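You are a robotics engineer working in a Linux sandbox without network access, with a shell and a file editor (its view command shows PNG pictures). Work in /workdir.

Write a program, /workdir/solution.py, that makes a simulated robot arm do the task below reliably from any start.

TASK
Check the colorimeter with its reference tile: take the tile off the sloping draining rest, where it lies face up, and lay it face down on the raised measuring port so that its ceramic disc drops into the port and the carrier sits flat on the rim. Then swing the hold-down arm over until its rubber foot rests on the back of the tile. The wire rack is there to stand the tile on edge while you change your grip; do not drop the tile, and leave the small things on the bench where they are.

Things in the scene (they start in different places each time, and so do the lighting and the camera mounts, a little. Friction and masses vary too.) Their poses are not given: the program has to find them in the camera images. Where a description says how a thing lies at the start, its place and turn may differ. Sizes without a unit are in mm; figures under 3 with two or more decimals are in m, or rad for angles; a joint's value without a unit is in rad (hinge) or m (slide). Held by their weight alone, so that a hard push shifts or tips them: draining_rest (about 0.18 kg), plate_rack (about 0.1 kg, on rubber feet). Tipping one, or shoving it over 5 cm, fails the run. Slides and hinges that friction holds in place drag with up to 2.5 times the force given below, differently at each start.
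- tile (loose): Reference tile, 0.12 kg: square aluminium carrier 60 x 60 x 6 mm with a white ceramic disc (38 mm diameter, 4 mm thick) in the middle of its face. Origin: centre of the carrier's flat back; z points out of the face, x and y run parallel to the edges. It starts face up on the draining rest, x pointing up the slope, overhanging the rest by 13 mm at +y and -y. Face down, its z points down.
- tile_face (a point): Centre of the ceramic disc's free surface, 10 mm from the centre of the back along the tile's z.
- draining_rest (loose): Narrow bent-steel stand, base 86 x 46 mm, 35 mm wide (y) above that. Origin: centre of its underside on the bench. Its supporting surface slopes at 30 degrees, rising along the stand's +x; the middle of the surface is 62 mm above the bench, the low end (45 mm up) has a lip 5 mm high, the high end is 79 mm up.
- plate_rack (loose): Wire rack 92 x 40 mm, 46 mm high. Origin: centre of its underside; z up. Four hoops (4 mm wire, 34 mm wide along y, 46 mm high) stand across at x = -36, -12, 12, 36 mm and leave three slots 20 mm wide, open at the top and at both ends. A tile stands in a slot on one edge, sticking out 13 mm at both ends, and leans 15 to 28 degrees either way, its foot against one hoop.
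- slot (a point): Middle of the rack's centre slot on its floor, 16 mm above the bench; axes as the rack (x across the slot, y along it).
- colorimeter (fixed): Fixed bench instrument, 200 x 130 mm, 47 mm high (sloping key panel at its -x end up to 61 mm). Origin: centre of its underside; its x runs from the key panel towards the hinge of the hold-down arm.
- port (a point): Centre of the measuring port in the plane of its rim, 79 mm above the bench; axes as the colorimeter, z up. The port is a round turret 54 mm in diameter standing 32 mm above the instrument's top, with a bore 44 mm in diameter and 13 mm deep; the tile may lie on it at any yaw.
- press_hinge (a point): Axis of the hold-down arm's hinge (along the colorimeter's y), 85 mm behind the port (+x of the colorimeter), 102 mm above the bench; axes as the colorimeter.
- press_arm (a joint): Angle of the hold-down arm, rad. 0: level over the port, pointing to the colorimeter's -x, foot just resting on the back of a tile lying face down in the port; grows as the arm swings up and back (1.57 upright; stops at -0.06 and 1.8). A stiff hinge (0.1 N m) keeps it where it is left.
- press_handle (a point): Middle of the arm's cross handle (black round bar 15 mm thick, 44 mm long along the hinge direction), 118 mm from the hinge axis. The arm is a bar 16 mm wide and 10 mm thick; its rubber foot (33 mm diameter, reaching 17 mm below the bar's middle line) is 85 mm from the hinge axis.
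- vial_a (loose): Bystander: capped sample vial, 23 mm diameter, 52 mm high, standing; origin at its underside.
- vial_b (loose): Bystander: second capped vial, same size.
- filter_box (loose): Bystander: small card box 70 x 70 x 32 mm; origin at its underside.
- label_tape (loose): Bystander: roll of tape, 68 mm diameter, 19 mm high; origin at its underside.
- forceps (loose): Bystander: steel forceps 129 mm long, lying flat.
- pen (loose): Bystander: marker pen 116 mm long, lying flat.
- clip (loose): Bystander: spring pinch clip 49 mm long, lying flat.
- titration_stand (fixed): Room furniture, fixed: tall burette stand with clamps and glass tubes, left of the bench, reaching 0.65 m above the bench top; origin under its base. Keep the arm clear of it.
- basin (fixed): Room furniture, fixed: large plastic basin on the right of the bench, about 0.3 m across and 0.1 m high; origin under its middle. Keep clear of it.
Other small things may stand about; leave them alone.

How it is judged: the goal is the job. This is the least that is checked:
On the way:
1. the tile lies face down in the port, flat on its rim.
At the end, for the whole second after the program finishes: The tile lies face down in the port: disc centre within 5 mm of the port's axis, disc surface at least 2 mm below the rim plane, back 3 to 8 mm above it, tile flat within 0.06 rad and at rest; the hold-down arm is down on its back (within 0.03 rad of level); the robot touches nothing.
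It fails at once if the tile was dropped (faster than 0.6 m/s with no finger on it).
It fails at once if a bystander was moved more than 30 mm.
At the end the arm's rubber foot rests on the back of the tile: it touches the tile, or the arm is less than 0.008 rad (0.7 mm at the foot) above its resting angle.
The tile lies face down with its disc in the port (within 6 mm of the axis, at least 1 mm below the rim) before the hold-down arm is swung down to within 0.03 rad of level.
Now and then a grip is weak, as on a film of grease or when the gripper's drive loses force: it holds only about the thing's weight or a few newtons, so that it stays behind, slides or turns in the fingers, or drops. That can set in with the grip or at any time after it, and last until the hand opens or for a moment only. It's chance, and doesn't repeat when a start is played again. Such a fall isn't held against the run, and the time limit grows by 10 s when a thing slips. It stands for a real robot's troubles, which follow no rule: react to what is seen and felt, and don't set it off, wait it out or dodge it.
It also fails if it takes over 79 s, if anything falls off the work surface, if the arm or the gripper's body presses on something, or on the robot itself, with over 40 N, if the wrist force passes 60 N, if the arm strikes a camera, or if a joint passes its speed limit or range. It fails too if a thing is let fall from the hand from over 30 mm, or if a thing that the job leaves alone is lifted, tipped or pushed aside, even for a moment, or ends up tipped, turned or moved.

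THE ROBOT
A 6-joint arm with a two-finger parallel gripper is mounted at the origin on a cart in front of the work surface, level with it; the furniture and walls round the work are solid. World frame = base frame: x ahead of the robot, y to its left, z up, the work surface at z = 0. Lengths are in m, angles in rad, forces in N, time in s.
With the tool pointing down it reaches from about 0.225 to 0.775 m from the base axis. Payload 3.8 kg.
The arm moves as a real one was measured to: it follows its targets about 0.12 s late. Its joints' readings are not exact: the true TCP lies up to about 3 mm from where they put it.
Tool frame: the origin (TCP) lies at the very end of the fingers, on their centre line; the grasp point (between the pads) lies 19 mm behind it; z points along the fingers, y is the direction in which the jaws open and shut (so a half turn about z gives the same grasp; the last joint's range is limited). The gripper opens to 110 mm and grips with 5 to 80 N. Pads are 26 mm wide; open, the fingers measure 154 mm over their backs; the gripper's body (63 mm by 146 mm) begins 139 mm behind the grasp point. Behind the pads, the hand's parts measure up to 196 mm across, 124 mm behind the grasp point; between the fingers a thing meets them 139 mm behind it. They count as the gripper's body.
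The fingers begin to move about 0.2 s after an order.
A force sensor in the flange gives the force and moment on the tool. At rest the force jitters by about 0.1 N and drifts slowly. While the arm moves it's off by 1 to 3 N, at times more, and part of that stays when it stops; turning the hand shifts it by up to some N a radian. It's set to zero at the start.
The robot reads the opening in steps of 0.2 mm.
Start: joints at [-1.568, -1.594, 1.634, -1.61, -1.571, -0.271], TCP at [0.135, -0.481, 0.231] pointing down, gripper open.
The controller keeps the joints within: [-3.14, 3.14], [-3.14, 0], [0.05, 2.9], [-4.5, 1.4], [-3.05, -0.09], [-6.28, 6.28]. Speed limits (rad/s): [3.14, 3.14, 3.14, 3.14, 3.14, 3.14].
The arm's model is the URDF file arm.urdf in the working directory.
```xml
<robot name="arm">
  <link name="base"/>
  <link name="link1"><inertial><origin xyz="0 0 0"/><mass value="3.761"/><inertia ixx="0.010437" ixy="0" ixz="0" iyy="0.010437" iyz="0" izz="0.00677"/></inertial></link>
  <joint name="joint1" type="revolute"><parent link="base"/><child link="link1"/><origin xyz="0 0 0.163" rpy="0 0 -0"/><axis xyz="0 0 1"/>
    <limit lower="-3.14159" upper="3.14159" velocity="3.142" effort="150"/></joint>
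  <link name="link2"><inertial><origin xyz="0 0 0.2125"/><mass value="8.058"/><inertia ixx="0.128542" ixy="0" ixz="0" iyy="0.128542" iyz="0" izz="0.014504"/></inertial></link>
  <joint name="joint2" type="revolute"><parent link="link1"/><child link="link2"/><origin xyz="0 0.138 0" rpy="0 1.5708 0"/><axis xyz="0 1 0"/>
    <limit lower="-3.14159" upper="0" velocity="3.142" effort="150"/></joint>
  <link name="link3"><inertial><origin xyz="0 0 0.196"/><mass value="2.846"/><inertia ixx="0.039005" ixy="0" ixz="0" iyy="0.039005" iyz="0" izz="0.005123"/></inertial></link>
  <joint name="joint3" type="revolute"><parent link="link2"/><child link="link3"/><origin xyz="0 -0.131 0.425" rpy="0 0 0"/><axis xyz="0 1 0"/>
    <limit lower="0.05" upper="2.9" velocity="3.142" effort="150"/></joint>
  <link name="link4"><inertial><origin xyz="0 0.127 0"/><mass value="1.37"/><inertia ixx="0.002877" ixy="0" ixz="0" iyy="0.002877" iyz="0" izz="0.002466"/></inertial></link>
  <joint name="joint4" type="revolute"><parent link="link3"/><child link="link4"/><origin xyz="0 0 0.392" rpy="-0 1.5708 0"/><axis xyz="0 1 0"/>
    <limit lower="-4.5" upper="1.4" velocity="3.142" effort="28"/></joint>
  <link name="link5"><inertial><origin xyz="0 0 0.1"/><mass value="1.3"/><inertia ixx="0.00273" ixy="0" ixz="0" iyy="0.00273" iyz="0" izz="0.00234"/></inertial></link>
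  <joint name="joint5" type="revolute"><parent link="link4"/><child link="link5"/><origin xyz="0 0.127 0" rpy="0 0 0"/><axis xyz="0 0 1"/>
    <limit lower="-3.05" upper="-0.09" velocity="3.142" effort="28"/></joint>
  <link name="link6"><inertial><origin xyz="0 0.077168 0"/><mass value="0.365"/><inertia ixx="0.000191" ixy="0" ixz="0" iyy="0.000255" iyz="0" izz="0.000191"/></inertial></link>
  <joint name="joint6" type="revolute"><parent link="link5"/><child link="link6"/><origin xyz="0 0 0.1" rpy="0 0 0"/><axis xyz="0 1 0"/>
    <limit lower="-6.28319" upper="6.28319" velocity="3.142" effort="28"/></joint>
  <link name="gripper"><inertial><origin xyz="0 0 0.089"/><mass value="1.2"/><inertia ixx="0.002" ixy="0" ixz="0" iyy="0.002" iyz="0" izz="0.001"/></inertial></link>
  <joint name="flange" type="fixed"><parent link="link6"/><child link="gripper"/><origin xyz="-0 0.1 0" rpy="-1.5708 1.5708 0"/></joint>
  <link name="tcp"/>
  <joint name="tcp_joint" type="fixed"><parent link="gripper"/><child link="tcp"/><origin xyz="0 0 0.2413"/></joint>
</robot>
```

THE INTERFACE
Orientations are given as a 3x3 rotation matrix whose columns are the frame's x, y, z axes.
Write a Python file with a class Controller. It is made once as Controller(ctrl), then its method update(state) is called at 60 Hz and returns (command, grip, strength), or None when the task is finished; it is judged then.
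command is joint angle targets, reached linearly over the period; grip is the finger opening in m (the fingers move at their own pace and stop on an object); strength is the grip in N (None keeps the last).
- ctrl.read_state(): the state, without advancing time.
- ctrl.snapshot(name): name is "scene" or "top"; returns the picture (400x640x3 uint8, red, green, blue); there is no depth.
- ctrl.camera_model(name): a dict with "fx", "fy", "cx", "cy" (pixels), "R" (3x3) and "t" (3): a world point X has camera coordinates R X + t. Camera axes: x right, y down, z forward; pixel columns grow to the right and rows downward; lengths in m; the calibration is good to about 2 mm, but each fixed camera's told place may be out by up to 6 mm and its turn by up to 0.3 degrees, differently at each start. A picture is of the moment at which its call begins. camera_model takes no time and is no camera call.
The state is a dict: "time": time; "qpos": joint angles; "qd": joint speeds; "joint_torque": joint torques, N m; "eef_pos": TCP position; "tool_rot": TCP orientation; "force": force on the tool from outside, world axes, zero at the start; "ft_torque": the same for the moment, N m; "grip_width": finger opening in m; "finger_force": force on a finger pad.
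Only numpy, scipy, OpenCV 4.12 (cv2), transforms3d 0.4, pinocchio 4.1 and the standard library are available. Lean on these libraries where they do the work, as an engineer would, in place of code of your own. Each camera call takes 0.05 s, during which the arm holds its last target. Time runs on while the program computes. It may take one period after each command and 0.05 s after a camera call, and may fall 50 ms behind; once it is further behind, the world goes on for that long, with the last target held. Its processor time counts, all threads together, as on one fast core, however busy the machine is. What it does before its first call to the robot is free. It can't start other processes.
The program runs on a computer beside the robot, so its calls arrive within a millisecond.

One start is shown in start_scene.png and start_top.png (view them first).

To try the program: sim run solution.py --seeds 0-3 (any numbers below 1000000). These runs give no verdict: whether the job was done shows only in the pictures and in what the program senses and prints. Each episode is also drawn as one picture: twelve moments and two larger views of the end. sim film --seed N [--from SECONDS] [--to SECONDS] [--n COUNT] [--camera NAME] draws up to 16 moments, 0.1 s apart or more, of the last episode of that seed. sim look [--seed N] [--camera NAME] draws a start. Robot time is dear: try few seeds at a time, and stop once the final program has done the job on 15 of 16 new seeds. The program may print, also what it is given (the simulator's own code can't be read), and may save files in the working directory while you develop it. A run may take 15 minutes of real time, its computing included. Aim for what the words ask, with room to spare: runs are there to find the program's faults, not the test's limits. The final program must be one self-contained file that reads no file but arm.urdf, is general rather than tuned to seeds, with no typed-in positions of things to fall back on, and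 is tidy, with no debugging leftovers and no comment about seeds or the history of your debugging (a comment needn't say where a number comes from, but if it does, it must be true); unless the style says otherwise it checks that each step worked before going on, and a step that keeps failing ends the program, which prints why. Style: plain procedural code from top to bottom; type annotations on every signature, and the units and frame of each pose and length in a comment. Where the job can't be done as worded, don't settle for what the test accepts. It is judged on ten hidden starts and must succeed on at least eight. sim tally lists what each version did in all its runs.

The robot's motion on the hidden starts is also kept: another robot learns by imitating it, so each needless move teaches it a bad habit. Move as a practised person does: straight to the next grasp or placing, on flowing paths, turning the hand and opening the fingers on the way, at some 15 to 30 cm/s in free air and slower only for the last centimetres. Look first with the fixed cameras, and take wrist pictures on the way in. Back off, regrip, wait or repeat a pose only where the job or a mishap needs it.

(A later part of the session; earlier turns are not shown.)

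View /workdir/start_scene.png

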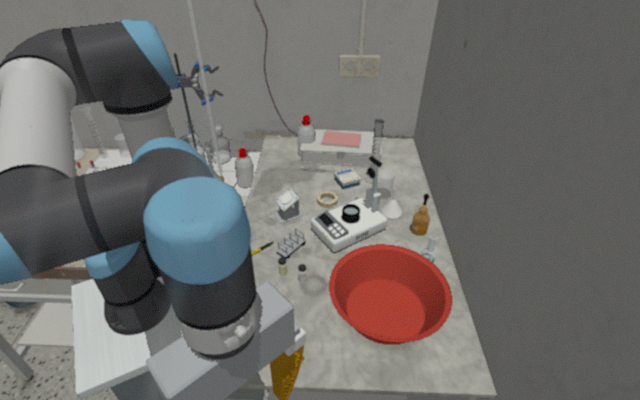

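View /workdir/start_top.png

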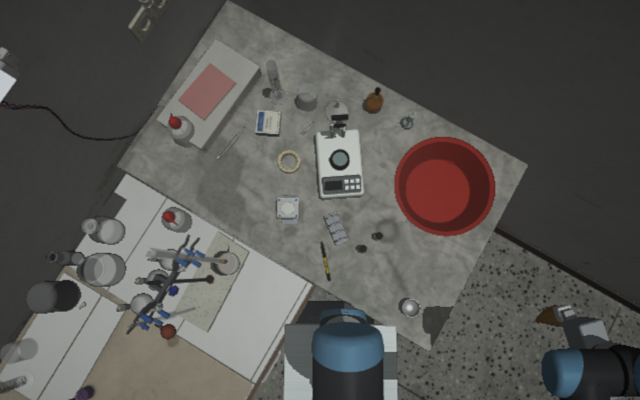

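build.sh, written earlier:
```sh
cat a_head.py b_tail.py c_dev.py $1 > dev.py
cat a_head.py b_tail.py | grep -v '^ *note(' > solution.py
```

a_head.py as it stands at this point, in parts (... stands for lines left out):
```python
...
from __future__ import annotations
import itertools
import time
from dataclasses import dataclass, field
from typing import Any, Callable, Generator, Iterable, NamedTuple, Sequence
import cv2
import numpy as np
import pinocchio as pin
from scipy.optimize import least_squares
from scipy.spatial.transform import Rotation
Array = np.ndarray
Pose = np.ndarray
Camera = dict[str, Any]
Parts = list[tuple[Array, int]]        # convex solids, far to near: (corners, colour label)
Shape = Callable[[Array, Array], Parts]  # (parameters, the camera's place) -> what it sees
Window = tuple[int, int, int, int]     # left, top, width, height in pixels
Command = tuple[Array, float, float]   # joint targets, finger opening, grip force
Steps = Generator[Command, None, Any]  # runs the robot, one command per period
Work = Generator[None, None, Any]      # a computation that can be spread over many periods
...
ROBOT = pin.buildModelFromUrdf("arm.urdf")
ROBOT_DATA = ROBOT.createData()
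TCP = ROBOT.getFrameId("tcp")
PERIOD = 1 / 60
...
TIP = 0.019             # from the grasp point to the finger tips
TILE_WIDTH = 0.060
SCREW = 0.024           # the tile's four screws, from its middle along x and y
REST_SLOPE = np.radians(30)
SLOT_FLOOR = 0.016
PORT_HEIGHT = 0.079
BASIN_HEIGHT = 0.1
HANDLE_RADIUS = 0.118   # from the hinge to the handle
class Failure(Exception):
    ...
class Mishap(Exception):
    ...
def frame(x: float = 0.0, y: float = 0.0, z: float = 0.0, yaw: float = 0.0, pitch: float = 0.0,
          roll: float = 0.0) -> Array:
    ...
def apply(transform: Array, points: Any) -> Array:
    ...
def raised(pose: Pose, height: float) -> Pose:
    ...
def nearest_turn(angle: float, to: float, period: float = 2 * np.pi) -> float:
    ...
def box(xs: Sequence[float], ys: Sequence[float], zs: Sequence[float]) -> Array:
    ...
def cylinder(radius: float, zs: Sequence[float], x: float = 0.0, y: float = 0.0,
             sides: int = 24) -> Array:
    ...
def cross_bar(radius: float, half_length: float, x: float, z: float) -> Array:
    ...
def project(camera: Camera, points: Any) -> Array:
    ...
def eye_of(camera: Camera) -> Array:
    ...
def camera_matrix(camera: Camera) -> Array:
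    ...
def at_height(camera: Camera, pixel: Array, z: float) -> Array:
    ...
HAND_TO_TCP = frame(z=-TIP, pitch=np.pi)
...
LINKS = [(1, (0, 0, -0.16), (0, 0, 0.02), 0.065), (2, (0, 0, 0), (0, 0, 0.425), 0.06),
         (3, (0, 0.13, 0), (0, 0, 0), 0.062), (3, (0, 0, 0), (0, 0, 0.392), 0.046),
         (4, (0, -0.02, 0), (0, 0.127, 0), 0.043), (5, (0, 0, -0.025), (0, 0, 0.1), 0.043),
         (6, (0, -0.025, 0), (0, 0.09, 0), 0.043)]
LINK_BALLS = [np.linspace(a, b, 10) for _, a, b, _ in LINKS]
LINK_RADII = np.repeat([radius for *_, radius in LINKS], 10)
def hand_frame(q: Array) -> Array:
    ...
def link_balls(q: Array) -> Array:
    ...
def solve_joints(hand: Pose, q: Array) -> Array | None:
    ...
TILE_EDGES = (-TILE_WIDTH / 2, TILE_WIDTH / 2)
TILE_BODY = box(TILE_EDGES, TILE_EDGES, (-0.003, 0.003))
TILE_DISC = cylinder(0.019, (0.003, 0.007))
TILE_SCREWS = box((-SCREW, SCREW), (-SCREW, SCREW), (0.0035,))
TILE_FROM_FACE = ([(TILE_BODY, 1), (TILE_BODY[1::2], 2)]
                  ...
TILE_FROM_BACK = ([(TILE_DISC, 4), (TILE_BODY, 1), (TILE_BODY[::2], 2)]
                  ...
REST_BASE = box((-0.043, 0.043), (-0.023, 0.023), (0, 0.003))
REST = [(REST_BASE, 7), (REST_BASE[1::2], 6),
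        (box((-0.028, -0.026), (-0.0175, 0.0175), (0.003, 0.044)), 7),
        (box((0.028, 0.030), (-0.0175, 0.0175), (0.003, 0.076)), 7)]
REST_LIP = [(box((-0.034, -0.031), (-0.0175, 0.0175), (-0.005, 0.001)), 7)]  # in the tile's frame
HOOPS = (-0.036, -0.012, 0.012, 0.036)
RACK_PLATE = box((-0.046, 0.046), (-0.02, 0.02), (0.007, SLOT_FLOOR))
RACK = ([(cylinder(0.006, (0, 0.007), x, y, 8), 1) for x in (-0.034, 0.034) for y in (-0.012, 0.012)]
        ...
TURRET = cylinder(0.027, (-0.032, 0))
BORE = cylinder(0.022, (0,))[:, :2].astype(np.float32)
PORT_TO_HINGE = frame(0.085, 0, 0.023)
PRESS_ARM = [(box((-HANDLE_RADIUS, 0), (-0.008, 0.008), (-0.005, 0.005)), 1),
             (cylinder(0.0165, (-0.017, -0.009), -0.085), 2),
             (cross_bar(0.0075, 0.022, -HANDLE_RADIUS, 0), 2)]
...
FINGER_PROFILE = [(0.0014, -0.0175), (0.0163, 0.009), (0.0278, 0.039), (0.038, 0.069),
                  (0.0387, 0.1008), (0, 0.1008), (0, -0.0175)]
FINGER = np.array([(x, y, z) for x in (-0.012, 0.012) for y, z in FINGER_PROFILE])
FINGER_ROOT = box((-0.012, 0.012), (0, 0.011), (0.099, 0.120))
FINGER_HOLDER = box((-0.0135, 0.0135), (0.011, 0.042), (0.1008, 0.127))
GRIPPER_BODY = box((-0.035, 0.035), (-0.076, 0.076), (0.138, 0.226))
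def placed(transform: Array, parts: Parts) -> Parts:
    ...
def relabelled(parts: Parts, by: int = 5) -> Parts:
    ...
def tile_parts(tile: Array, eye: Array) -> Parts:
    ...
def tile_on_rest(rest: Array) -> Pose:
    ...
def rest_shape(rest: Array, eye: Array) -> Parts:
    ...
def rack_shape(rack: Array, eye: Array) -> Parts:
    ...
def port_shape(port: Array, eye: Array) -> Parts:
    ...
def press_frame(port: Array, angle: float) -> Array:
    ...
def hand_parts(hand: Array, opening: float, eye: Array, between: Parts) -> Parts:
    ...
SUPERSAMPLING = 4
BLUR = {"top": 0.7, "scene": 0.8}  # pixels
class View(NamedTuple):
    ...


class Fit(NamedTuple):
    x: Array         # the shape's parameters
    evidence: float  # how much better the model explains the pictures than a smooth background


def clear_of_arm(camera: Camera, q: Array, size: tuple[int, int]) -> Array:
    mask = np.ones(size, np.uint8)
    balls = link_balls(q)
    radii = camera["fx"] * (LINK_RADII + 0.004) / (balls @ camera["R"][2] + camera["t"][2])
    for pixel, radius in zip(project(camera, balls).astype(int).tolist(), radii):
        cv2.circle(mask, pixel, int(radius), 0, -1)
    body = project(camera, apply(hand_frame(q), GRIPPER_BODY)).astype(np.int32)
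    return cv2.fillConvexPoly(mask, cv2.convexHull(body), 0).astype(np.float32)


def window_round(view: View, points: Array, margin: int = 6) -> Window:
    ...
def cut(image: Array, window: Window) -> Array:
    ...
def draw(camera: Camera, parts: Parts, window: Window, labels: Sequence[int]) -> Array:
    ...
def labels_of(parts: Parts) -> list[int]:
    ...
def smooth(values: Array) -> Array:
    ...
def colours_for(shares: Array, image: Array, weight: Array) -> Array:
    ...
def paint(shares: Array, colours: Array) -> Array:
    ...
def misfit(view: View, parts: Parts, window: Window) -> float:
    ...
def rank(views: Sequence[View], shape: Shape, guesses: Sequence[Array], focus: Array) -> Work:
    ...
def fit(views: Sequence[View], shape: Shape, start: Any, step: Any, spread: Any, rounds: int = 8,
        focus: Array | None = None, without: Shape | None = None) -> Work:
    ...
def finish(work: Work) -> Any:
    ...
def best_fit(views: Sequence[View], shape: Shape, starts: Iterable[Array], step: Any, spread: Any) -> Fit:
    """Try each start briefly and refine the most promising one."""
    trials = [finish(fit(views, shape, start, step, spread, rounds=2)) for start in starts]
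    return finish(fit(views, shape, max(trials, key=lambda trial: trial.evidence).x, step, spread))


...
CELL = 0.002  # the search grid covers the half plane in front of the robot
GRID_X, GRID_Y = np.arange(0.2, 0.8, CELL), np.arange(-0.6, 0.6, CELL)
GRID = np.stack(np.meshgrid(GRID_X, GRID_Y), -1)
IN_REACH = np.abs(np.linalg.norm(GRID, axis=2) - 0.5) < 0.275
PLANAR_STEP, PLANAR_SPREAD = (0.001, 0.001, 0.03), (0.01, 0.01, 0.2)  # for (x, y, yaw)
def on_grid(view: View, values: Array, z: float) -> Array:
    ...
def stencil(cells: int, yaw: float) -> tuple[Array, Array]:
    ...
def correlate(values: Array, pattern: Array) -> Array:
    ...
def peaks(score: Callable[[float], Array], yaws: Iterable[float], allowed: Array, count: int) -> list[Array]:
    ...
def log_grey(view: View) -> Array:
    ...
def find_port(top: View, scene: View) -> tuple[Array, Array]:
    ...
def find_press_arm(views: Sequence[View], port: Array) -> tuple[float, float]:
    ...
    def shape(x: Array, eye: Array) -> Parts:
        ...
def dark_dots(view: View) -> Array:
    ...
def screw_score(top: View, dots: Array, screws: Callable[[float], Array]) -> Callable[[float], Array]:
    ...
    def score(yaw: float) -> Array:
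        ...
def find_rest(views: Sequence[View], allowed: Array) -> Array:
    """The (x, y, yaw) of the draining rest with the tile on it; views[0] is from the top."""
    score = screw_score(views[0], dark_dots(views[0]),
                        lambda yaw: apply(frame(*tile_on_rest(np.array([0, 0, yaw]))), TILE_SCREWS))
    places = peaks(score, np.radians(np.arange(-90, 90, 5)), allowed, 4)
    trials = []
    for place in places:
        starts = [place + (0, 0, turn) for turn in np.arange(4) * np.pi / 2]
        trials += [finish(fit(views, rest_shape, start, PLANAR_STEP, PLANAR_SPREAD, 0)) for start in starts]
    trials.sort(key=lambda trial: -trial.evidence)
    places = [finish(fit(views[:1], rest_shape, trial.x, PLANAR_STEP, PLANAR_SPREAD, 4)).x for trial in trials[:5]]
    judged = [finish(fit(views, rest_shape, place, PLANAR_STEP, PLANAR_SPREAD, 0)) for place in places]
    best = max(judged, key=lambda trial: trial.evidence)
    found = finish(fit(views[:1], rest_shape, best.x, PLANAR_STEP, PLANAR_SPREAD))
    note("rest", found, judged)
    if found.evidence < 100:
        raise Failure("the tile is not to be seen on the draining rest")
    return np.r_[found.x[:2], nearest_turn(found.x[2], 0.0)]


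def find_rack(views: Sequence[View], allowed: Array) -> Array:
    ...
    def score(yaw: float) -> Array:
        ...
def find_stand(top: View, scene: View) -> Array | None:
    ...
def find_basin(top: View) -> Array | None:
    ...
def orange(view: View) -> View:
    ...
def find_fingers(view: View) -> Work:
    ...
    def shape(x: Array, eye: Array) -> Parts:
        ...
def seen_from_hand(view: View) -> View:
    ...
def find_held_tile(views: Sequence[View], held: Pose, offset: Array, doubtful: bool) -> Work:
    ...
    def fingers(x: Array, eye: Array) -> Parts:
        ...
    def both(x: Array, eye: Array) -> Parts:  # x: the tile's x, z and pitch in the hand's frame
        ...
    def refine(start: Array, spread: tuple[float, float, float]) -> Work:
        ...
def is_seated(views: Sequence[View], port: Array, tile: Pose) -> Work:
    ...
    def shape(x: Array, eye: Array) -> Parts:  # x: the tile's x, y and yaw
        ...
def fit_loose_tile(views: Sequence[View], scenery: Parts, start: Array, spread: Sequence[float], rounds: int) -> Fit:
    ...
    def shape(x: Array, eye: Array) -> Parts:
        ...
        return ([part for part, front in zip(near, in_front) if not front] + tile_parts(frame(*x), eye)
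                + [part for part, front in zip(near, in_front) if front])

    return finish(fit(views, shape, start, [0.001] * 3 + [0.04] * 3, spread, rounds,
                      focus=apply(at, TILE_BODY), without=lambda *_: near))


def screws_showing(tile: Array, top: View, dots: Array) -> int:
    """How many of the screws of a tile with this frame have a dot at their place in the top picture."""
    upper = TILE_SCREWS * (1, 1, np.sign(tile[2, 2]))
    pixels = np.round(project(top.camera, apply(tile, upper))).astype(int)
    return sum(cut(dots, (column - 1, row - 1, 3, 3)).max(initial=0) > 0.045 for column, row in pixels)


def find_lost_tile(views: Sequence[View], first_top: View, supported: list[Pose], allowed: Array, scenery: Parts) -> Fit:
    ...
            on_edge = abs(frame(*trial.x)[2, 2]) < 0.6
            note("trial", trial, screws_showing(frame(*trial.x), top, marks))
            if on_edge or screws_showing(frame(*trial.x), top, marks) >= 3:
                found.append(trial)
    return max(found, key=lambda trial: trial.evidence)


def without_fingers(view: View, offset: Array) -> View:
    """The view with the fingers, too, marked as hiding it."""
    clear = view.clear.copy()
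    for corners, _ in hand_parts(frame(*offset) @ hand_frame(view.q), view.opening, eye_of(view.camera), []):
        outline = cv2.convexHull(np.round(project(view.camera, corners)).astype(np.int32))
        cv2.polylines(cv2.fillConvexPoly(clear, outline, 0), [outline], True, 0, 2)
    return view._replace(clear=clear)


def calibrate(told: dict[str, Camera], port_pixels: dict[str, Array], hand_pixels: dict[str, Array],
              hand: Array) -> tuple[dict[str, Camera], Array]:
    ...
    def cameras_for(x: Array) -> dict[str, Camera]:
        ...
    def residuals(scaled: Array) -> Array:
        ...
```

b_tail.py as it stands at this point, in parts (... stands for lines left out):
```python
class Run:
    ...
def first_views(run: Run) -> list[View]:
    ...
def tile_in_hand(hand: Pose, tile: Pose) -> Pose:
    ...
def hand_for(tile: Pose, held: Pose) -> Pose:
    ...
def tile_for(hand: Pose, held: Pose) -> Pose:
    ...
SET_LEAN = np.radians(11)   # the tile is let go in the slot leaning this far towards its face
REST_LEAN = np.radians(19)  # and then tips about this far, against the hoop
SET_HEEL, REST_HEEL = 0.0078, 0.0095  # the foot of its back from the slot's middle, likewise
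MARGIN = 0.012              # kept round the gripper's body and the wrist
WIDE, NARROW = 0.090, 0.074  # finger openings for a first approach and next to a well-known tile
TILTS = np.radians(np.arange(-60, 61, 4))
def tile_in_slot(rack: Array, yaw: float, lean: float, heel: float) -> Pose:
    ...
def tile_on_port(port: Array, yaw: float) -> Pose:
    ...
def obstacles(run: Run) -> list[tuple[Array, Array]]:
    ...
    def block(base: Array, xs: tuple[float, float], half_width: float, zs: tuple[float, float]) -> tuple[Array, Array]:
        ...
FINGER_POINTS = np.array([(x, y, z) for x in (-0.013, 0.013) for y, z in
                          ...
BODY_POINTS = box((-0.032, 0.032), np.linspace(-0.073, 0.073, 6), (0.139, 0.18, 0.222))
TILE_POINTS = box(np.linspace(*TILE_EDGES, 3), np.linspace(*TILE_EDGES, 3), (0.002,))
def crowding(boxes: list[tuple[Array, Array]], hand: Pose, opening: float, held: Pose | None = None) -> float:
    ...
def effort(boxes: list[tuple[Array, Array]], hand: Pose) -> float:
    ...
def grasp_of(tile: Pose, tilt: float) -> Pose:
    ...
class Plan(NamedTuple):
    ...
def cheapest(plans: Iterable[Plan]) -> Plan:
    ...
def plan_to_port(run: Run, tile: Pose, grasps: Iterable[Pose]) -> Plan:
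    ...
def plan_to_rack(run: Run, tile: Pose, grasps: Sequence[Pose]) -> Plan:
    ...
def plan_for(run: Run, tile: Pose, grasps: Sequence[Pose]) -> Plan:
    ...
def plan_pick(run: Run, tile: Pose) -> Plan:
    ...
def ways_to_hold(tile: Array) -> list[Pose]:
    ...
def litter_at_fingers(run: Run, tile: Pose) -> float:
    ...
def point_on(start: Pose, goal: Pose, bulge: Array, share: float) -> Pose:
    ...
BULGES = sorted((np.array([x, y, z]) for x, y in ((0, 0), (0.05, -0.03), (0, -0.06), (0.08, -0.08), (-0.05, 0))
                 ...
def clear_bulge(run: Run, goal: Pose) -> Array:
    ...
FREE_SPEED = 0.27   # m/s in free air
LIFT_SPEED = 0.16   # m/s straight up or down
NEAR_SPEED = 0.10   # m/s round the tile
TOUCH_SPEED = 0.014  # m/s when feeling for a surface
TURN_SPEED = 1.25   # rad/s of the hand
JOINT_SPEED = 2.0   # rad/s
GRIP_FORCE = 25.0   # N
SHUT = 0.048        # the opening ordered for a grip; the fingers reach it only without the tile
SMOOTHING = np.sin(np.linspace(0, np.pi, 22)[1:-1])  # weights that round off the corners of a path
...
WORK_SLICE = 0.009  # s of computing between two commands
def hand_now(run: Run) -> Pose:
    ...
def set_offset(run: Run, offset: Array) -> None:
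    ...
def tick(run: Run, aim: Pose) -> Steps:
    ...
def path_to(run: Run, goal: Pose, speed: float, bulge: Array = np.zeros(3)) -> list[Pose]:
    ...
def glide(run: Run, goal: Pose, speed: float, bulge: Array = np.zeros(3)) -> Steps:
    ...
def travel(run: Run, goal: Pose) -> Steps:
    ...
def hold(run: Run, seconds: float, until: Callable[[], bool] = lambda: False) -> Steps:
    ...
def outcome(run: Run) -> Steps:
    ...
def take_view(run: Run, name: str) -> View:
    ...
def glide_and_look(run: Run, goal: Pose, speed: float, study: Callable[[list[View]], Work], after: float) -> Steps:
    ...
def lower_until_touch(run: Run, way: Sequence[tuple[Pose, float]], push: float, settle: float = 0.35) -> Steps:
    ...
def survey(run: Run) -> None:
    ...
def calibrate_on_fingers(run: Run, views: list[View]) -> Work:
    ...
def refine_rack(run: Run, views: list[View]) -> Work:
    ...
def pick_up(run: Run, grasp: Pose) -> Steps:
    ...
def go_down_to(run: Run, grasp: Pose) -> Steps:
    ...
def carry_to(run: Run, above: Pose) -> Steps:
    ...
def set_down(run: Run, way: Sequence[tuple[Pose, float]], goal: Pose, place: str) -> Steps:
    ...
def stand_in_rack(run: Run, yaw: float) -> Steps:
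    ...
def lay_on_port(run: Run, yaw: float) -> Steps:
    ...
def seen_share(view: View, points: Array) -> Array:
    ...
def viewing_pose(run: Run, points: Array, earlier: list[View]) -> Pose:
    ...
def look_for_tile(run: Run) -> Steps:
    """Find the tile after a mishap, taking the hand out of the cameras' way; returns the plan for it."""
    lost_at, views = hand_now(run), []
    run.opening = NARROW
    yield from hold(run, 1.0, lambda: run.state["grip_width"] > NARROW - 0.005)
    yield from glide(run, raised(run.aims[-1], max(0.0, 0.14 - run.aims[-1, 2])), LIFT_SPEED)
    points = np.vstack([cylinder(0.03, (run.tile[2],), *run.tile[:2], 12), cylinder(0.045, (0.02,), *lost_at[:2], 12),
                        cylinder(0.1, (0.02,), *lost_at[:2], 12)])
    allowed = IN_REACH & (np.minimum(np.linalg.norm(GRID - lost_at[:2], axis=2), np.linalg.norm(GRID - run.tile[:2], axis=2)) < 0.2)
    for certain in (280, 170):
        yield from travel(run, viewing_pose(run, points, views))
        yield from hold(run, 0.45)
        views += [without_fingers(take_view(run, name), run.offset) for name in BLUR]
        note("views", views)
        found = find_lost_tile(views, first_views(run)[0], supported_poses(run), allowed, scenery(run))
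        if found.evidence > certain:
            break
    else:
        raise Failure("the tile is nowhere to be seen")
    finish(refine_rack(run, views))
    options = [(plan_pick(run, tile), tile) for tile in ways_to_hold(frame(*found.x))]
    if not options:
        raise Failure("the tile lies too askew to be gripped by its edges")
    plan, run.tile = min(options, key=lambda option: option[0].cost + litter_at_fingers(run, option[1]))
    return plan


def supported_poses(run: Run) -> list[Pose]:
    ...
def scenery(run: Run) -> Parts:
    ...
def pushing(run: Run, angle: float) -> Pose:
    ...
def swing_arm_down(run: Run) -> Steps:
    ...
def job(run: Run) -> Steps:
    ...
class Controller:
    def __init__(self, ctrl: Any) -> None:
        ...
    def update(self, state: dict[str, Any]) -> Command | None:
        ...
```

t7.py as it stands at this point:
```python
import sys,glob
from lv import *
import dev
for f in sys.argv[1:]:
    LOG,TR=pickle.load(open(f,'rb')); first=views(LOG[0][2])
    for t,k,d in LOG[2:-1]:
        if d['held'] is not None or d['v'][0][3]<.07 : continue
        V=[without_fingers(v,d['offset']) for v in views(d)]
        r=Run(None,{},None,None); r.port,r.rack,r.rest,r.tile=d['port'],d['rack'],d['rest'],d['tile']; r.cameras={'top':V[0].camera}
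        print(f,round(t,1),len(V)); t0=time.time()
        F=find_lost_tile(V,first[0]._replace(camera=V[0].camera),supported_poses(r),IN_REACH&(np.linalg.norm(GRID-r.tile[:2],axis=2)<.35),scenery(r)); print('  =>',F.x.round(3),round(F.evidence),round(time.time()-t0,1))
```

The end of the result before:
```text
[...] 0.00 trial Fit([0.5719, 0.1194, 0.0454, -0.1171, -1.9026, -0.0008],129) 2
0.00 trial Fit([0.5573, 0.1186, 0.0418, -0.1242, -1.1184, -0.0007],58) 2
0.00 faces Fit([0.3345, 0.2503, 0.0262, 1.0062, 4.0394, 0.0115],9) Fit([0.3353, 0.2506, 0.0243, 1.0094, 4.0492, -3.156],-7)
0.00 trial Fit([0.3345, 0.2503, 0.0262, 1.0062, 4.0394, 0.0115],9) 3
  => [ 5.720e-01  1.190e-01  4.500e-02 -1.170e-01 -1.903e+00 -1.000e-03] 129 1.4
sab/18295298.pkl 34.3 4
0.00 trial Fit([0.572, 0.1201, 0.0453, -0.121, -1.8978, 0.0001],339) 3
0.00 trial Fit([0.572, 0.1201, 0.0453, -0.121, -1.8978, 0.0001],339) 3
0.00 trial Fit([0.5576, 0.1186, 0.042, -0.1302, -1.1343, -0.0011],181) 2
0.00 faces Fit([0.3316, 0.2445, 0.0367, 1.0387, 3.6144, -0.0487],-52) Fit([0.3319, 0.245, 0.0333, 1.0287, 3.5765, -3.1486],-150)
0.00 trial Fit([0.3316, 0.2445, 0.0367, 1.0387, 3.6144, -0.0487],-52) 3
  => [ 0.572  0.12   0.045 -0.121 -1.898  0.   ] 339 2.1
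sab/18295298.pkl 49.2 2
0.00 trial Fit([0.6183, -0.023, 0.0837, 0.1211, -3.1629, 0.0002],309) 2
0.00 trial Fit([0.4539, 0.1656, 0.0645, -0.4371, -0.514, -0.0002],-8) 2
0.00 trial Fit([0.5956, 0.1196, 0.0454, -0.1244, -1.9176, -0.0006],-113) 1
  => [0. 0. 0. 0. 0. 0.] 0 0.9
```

```bash
cd /workdir; python - <<'E'
s=open('a_head.py').read()
a=s.index("def screws_showing"); b=s.index("def without_fingers")
s=s[:a]+'''def screws_missing(tile: Array, top: View, dots: Array) -> int:
    """How many screws of a tile with this frame should show in the top picture but have no dot there."""
    upper = TILE_SCREWS * (1, 1, np.sign(tile[2, 2]))
    spots = [(column - 1, row - 1, 3, 3) for column, row in np.round(project(top.camera, apply(tile, upper))).astype(int)]
    return sum(cut(top.clear, spot).all() and cut(dots, spot).max(initial=0) < 0.04 for spot in spots)


def find_supported_tile(views: Sequence[View], poses: list[Pose], scenery: Parts) -> list[Fit]:
    """Fits for the likeliest of the poses in which something holds the tile; views[-2] is from the top."""
    spread, dots = (0.002, 0.002, 0.0005, 0.02, 0.03, 0.005), dark_dots(views[-2])
    trials = sorted((fit_loose_tile(views, scenery, np.r_[pose, 0], spread, 0) for pose in poses), key=evidence_of)
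    fits = [fit_loose_tile(views, scenery, trial.x, spread, 4) for trial in trials[-3:]]
    note("supported", fits)
    return [found for found in fits  # the screws of a tile on its edge do not show from above
            if abs(np.cos(found.x[4])) < 0.6 or screws_missing(frame(*found.x), views[-2], dots) <= 1]


def find_fallen_tile(views: Sequence[View], before: Sequence[View], allowed: Array, scenery: Parts) -> list[Fit]:
    """Fits at the allowed places where four new dots show from the top.

    views are top, scene, top, ... in turn; before are the top and scene pictures from the start.
    """
    spread, top, fits = (0.005, 0.005, 0.004, 0.2, 0.15, 0.1), views[-2], []
    dots = (dark_dots(top) - cv2.dilate(dark_dots(before[0]), np.ones((3, 3)))) * top.clear
    unhidden = top._replace(clear=np.ones_like(top.clear))
    earlier = [then._replace(clear=then.clear * now.clear) for now, then in zip(views, itertools.cycle(before))]
    for tilt in (0.0, 0.5, 0.85):
        middle = 0.005 + 0.03 * np.sin(tilt)
        score = screw_score(top, dots, lambda yaw: apply(frame(0, 0, middle, yaw, tilt), TILE_SCREWS))
        for x, y, yaw in peaks(score, np.radians(np.arange(0, 180 if tilt else 90, 6)), allowed, 2):
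            if screws_missing(frame(x, y, middle, yaw, tilt), unhidden, dots) > 1:
                continue
            pixel = project(top.camera, (x, y, middle))
            starts = [np.r_[at_height(top.camera, pixel, middle + support), yaw, pitch + face, 0]
                      for support in (0, 0.02, 0.045, PORT_HEIGHT) for pitch in {tilt, -tilt} for face in (0, np.pi)]
            best = max((fit_loose_tile(views, scenery, start, spread, 0) for start in starts), key=evidence_of)
            if any(np.linalg.norm(found.x[:3] - best.x[:3]) < 0.02 and found.evidence > 2 * best.evidence for found in fits):
                continue
            best = fit_loose_tile(views, scenery, best.x, spread, 5)
            other = fit_loose_tile(views, scenery, best.x + (0, 0, 0, 0, 0, np.pi), spread, 3)
            note("faces", best, other)
            # A face has more labels to paint with than a back, so it must win clearly.
            best = max(best, other, key=lambda side: side.evidence * (0.93 if frame(*side.x)[2, 2] > 0 else 1))
            old = max(0.0, fit_loose_tile(earlier, scenery, best.x, spread, 0).evidence)
            if screws_missing(frame(*best.x), unhidden, dots) <= 1:
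                fits.append(Fit(best.x, best.evidence - old))
    return fits


'''+s[b:]
s=s.replace('''def clear_of_arm(''','''def evidence_of(found: Fit) -> float:
    return found.evidence


def clear_of_arm(''').replace("key=lambda trial: trial.evidence","key=evidence_of").replace("trials.sort(key=lambda trial: -trial.evidence)","trials.sort(key=evidence_of, reverse=True)")
open('a_head.py','w').write(s)
s=open('b_tail.py').read()
s=s.replace('''        found = find_lost_tile(views, first_views(run)[0], supported_poses(run), allowed, scenery(run))
        if found.evidence > certain:
''','''        found = max(find_supported_tile(views, supported_poses(run), scenery(run))
                    + find_fallen_tile(views, first_views(run), allowed, scenery(run)), key=evidence_of, default=None)
        note("lost", found)
        if found is not None and found.evidence > certain:
''').replace("(280, 170)","(240, 150)")
open('b_tail.py','w').write(s)
s=open('t7.py').read()
a=s.index("        F=find_lost")
s=s[:a]+'''        F=find_supported_tile(V,supported_poses(r),scenery(r))+find_fallen_tile(V,[a._replace(camera=b.camera) for a,b in zip(first,V)],IN_REACH&(np.linalg.norm(GRID-r.tile[:2],axis=2)<.3),scenery(r)); print('  =>',dev._f(sorted(F,key=evidence_of)[::-1][:3]),round(time.time()-t0,1))
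'''
open('t7.py','w').write(s)
E
sh build.sh sabB.py; OMP_NUM_THREADS=1 python t7.py sab/*.pkl | grep -v supported;  sim run dev.py --seeds 8,12 | grep -v -e survey -e drawn | cut -c1-300
```

```text
sab/18289293.pkl 8.3 2
  => (Fit([0.4991, 0.3619, 0.0642, 0.0379, -0.5261, 0.001],610) Fit([0.4991, 0.3619, 0.0642, 0.0379, -0.5261, 0.001],610) Fit([0.4852, 0.1948, 0.0455, 2.931, -1.904, -0.0006],24)) 1.0
sab/18289293.pkl 21.0 2
  => (Fit([0.456, 0.1958, 0.0452, -0.2147, -1.8757, -0.0005],62) Fit([0.456, 0.1958, 0.0452, -0.2147, -1.8757, -0.0005],62) Fit([0.4411, 0.1996, 0.0418, -0.2257, -1.1235, -0.0012],61)) 1.0
sab/18289293.pkl 25.8 4
  => (Fit([0.4566, 0.1949, 0.0453, -0.2137, -1.8927, -0.0008],331) Fit([0.4566, 0.1949, 0.0453, -0.2137, -1.8927, -0.0008],331) Fit([0.4411, 0.1988, 0.0418, -0.2265, -1.1154, -0.0023],253)) 2.0
sab/18289293.pkl 36.2 2
  => (Fit([0.2149, 0.2296, 0.0329, -2.2581, -0.6123, 0.0061],460) Fit([0.4571, 0.1954, 0.0452, -0.2077, -1.9099, -0.001],262) Fit([0.4421, 0.1998, 0.0419, -0.2081, -1.1298, -0.0009],133)) 1.1
sab/18295298.pkl 7.8 2
  => (Fit([0.455, 0.1659, 0.0648, -0.426, -0.5004, 0.0008],134) Fit([0.455, 0.1659, 0.0648, -0.426, -0.5004, 0.0008],134) Fit([0.6037, 0.1183, 0.0454, 3.0313, -1.8839, 0.0005],-59)) 1.3
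sab/18295298.pkl 13.2 4
0.00 faces Fit([0.4559, 0.166, 0.0658, 2.698, 0.5069, -0.0429],573) Fit([0.4561, 0.1657, 0.0648, 2.7048, 0.5383, 3.1417],158)
  => (Fit([0.4562, 0.1661, 0.0648, -0.4256, -0.5193, 0.0014],595) Fit([0.4562, 0.1661, 0.0648, -0.4256, -0.5193, 0.0014],595) Fit([0.4559, 0.166, 0.0658, 2.698, 0.5069, -0.0429],252)) 2.9
sab/18295298.pkl 29.5 2
  => (Fit([0.5719, 0.1194, 0.0454, -0.1171, -1.9026, -0.0008],129) Fit([0.5719, 0.1194, 0.0454, -0.1171, -1.9026, -0.0008],129) Fit([0.5573, 0.1186, 0.0418, -0.1242, -1.1184, -0.0007],58)) 1.2
sab/18295298.pkl 34.3 4
  => (Fit([0.572, 0.1201, 0.0453, -0.121, -1.8978, 0.0001],339) Fit([0.572, 0.1201, 0.0453, -0.121, -1.8978, 0.0001],339) Fit([0.5576, 0.1186, 0.042, -0.1302, -1.1343, -0.0011],181)) 2.0
sab/18295298.pkl 49.2 2
  => (Fit([0.6183, -0.023, 0.0837, 0.1211, -3.1629, 0.0002],309) Fit([0.4539, 0.1656, 0.0645, -0.4371, -0.514, -0.0002],-8) Fit([0.5956, 0.1196, 0.0454, -0.1244, -1.9176, -0.0006],-113)) 1.2
seed 8: ran (36.37 s, 6.95 s of it while the program computed)
  peaks (forces smoothed over 0.04 s; joint_speed as a share of its limit): {'wrist_N': 25.1, 'joint_speed': 0.63}
  printed:
    0.00 plan 2.5456 [0.5997, 0.298, 0.0646, 0.675, 0.4887] [0.4412, 0.1426, 0.046, -0.197, -1.7628] False
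    5.51 calibrated [0.0006, -0.0005, -0.0004] [0.512, -0.0055, -0.004] [0.5986, 0.3019, 0.675] [0.4401, 0.1451, -0.197]
    5.64 rack again [0.0002, -0.0001, 0.003] 1291.3359
    6.58 closed 0.0576 24.8704
    10.11 DUMPED [0.3599, 0.02, 0.0228, -0.0048, -0.3498]
    At 11.3 s test.
    12.68 supported (Fit([0.4605, 0.1404, 0.0457, -0.1944, -1.8848, -0.0003],-206) Fit([0.5963, 0.3022, 0.0645, 0.6635, -0.5224, -0.0004],-85) Fit([0.5963, 0.3022, 0.0645, 0.6635, -0.5224, -0.0004],-85))
    12.68 faces Fit([0.3631, 0.0139, 0.0088, 0.0171, 0.0993, 0.1906],930) Fit([0.3631, 0.014, 0.0093, 0.0101, 0.1008, 3.3418],821)
    12.68 faces Fit([0.3593, 0.0201, 0.0477, 1.3924, 3.9278, 0.0409],208) Fit([0.3593, 0.0203, 0.0492, 1.384, 3.943, 3.1963],159)
    12.68 faces Fit([0.3625, 0.0196, 0.1079, 1.6779, 0.8429, 0.1178],218) Fit([0.3613, 0.0188, 0.1119, 1.6771, 0.8153, 3.2657],206)
    12.68 lost Fit([0.3631, 0.0139, 0.0088, 0.0171, 0.0993, 0.1906],930)
    12.68 rack again [-0.0002, -0.0007, 0.0087] 1647.6948
    12.68 plan 27.7551 [0.3631, 0.0139, 0.0249, 1.5879, 0.6981] [0.4392, 0.1444, 0.046, -0.1853, -1.7628] False
    16.13 bench touch True 0.0289
    At 16.2 s the fingers met something on the way down to the tile.
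    18.72 supported (Fit([0.4605, 0.14, 0.0455, -0.192, -1.8745, -0.0006],-208) Fit([0.5965, 0.3019, 0.0645, 0.6754, -0.4972, -0.0008],-110) Fit([0.3636, 0.0139, 0.009, 1.5856, -0.226, 0.0023],785))
    18.72 faces Fit([0.3629, 0.0138, 0.0101, 0.0223, 0.1142, 0.2054],872) Fit([0.3629, 0.0138, 0.01, 0.0198, 0.1048, 3.3548],760)
    18.72 faces Fit([0.3587, 0.0207, 0.0473, 1.3574, 3.9315, 0.0748],209) Fit([0.3588, 0.0211, 0.049, 1.3533, 3.9518, 3.2372],126)
    18.72 lost Fit([0.3629, 0.0138, 0.0101, 0.0223, 0.1142, 0.2054],872)
    18.72 rack again [0.0, -0.0, 0.0014] 1649.4609
    18.72 plan 27.4634 [0.3629, 0.0138, 0.0249, 1.5931, 0.6981] [0.4392, 0.1444, 0.046, -0.184, -1.7628] False
    22.27 bench touch True 0.0288
    At 22.3 s the fingers met something on the way down to the tile.
    24.88 supported (Fit([0.4605, 0.1401, 0.0455, -0.1906, -1.8753, -0.0001],-188) Fit([0.596, 0.3021, 0.0645, 0.6628, -0.5056, -0.0],-90) Fit([0.3635, 0.0139, 0.0101, 1.5865, -0.2438, 0.0033],792))
    24.88 faces Fit([0.3627, 0.0136, 0.01, 0.024, 0.1195, 0.1942],875) Fit([0.3629, 0.0139, 0.0101, 0.0208, 0.105, 3.3602],758)
    24.88 faces Fit([0.3587, 0.0204, 0.0472, 1.3641, 3.933, 0.0806],218) Fit([0.3588, 0.0211, 0.0483, 1.3688, 3.9339, 3.2345],167)
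    24.88 faces Fit([0.3524, 0.0131, 0.0702, 1.7232, 0.5721, -0.0032],196) Fit([0.3556, 0.0138, 0.0687, 1.5993, 0.5386, 3.0779],280)
    24.88 lost Fit([0.3627, 0.0136, 0.01, 0.024, 0.1195, 0.1942],875)
    24.88 rack again [-0.0, -0.0, -0.0003] 1639.855
    24.88 plan 27.3225 [0.3627, 0.0136, 0.0249, 1.5948, 0.6981] [0.4392, 0.1444, 0.046, -0.1843, -1.7628] False
    28.95 bench touch True 0.0289
    At 29.0 s the fingers met something on the way down to the tile.
    31.60 supported (Fit([0.4604, 0.1404, 0.0455, -0.1912, -1.8742, -0.0005],-191) Fit([0.5959, 0.3027, 0.0647, 0.6685, -0.5044, -0.0001],-84) Fit([0.3635, 0.0138, 0.0099, 1.5874, -0.2345, 0.0029],792))
    31.60 faces Fit([0.3628, 0.0138, 0.0106, 0.0265, 0.1196, 0.2213],883) Fit([0.3629, 0.0139, 0.0101, 0.0223, 0.1223, 3.3629],756)
    31.60 faces Fit([0.3587, 0.0209, 0.047, 1.3657, 3.931, 0.0544],214) Fit([0.3587, 0.0213, 0.0488, 1.3672, 3.9466, 3.2162],118)
    31.60 faces Fit([0.3627, 0.0197, 0.108, 1.6818, 0.8388, 0.1139],162) Fit([0.3609, 0.0194, 0.1103, 1.6785, 0.8398, 3.2642],162)
    31.60 lost Fit([0.3628, 0.0138, 0.0106, 0.0265, 0.1196, 0.2213],883)
    31.60 rack again [-0.0, -0.0, -0.0001] 1649.9824
    31.60 plan 27.2222 [0.3628, 0.0138, 0.0249, 1.5973, 0.6981] [0.4392, 0.1444, 0.046, -0.1844, -1.7628] False
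    35.03 bench touch True 0.0288
    At 35.1 s the fingers met something on the way down to the tile.
    Stopped: too many tries went wrong; in the last, the fingers met something on the way down to the tile.
    log runs/18541158.pkl
seed 12: ran (24.17 s, 2.13 s of it while the program computed)
  peaks (forces smoothed over 0.04 s; joint_speed as a share of its limit): {'wrist_N': 7.53, 'joint_speed': 0.63}
  printed:
    0.00 plan 2.1095 [0.4681, 0.2158, 0.0646, 0.2393, 0.6283] [0.5775, 0.205, 0.046, -0.1046, -1.7628] False
    4.26 calibrated [0.0001, -0.0004, 0.0001] [0.592, -0.0615, 0.0049] [0.4684, 0.2168, 0.2393] [0.5773, 0.2056, -0.1046]
    4.47 rack again [0.0012, -0.0004, -0.0026] 1462.1694
    5.33 closed 0.0576 25.0489
    8.34 DUMPED [0.36, 0.02, 0.0225, 0.2038, -0.3499]
    At 9.6 s test.
    10.66 supported (Fit([0.4682, 0.2179, 0.0651, 0.2346, -0.5317, -0.0013],-31) Fit([0.5939, 0.2028, 0.042, 3.0334, -1.1414, 0.0001],-53) Fit([0.547, 0.2069, 0.0416, 3.0289, -1.1539, -0.0003],-56))
    10.66 faces Fit([0.363, 0.0147, 0.0085, 0.2235, 0.0057, 0.255],984) Fit([0.3633, 0.0153, 0.0084, 0.219, -0.0068, 3.423],839)
    10.66 faces Fit([0.3628, 0.0241, 0.0639, 1.6375, 0.444, -0.0198],54) Fit([0.361, 0.022, 0.0622, 1.6297, 0.5361, 3.1435],102)
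    10.66 faces Fit([0.348, 0.0185, 0.1045, 0.1714, 3.8675, 0.1228],153) Fit([0.3497, 0.0187, 0.1043, 0.1275, 3.7882, 3.2925],179)
    10.66 faces Fit([0.3604, 0.0158, 0.1107, 1.3529, 0.8044, 0.0737],190) Fit([0.3594, 0.0159, 0.1125, 1.4133, 0.7264, 3.2323],210)
    10.66 lost Fit([0.363, 0.0147, 0.0085, 0.2235, 0.0057, 0.255],984)
    10.66 rack again [-0.0, 0.0002, -0.0099] 834.6143
    10.66 plan 3.7186 [0.363, 0.0147, 0.0239, 0.2221, 0.9076] [0.5776, 0.2056, 0.046, -0.1171, -1.7628] False
    14.57 bench touch True -0.0047
    14.90 closed 0.0561 25.4938
    17.62 nudges Fit([0.0083, -0.0074, -0.9106],167) 27.1636
    17.63 held [-0.0008, 0.0, -0.0004, 0.0, -0.0087] [-0.0002, -0.0009, -0.0007]
    19.17 touch the rack's floor True -0.0006
    19.42 plan 0.5424 [0.5754, 0.2058, 0.0453, -0.1171, 0.5585] [0.592, -0.0615, 0.082, 0.0049, -3.1416] True
    21.12 closed 0.0576 25.512
    Stopped: the planned path is out of reach.
    log runs/18513513.pkl
2 run
```

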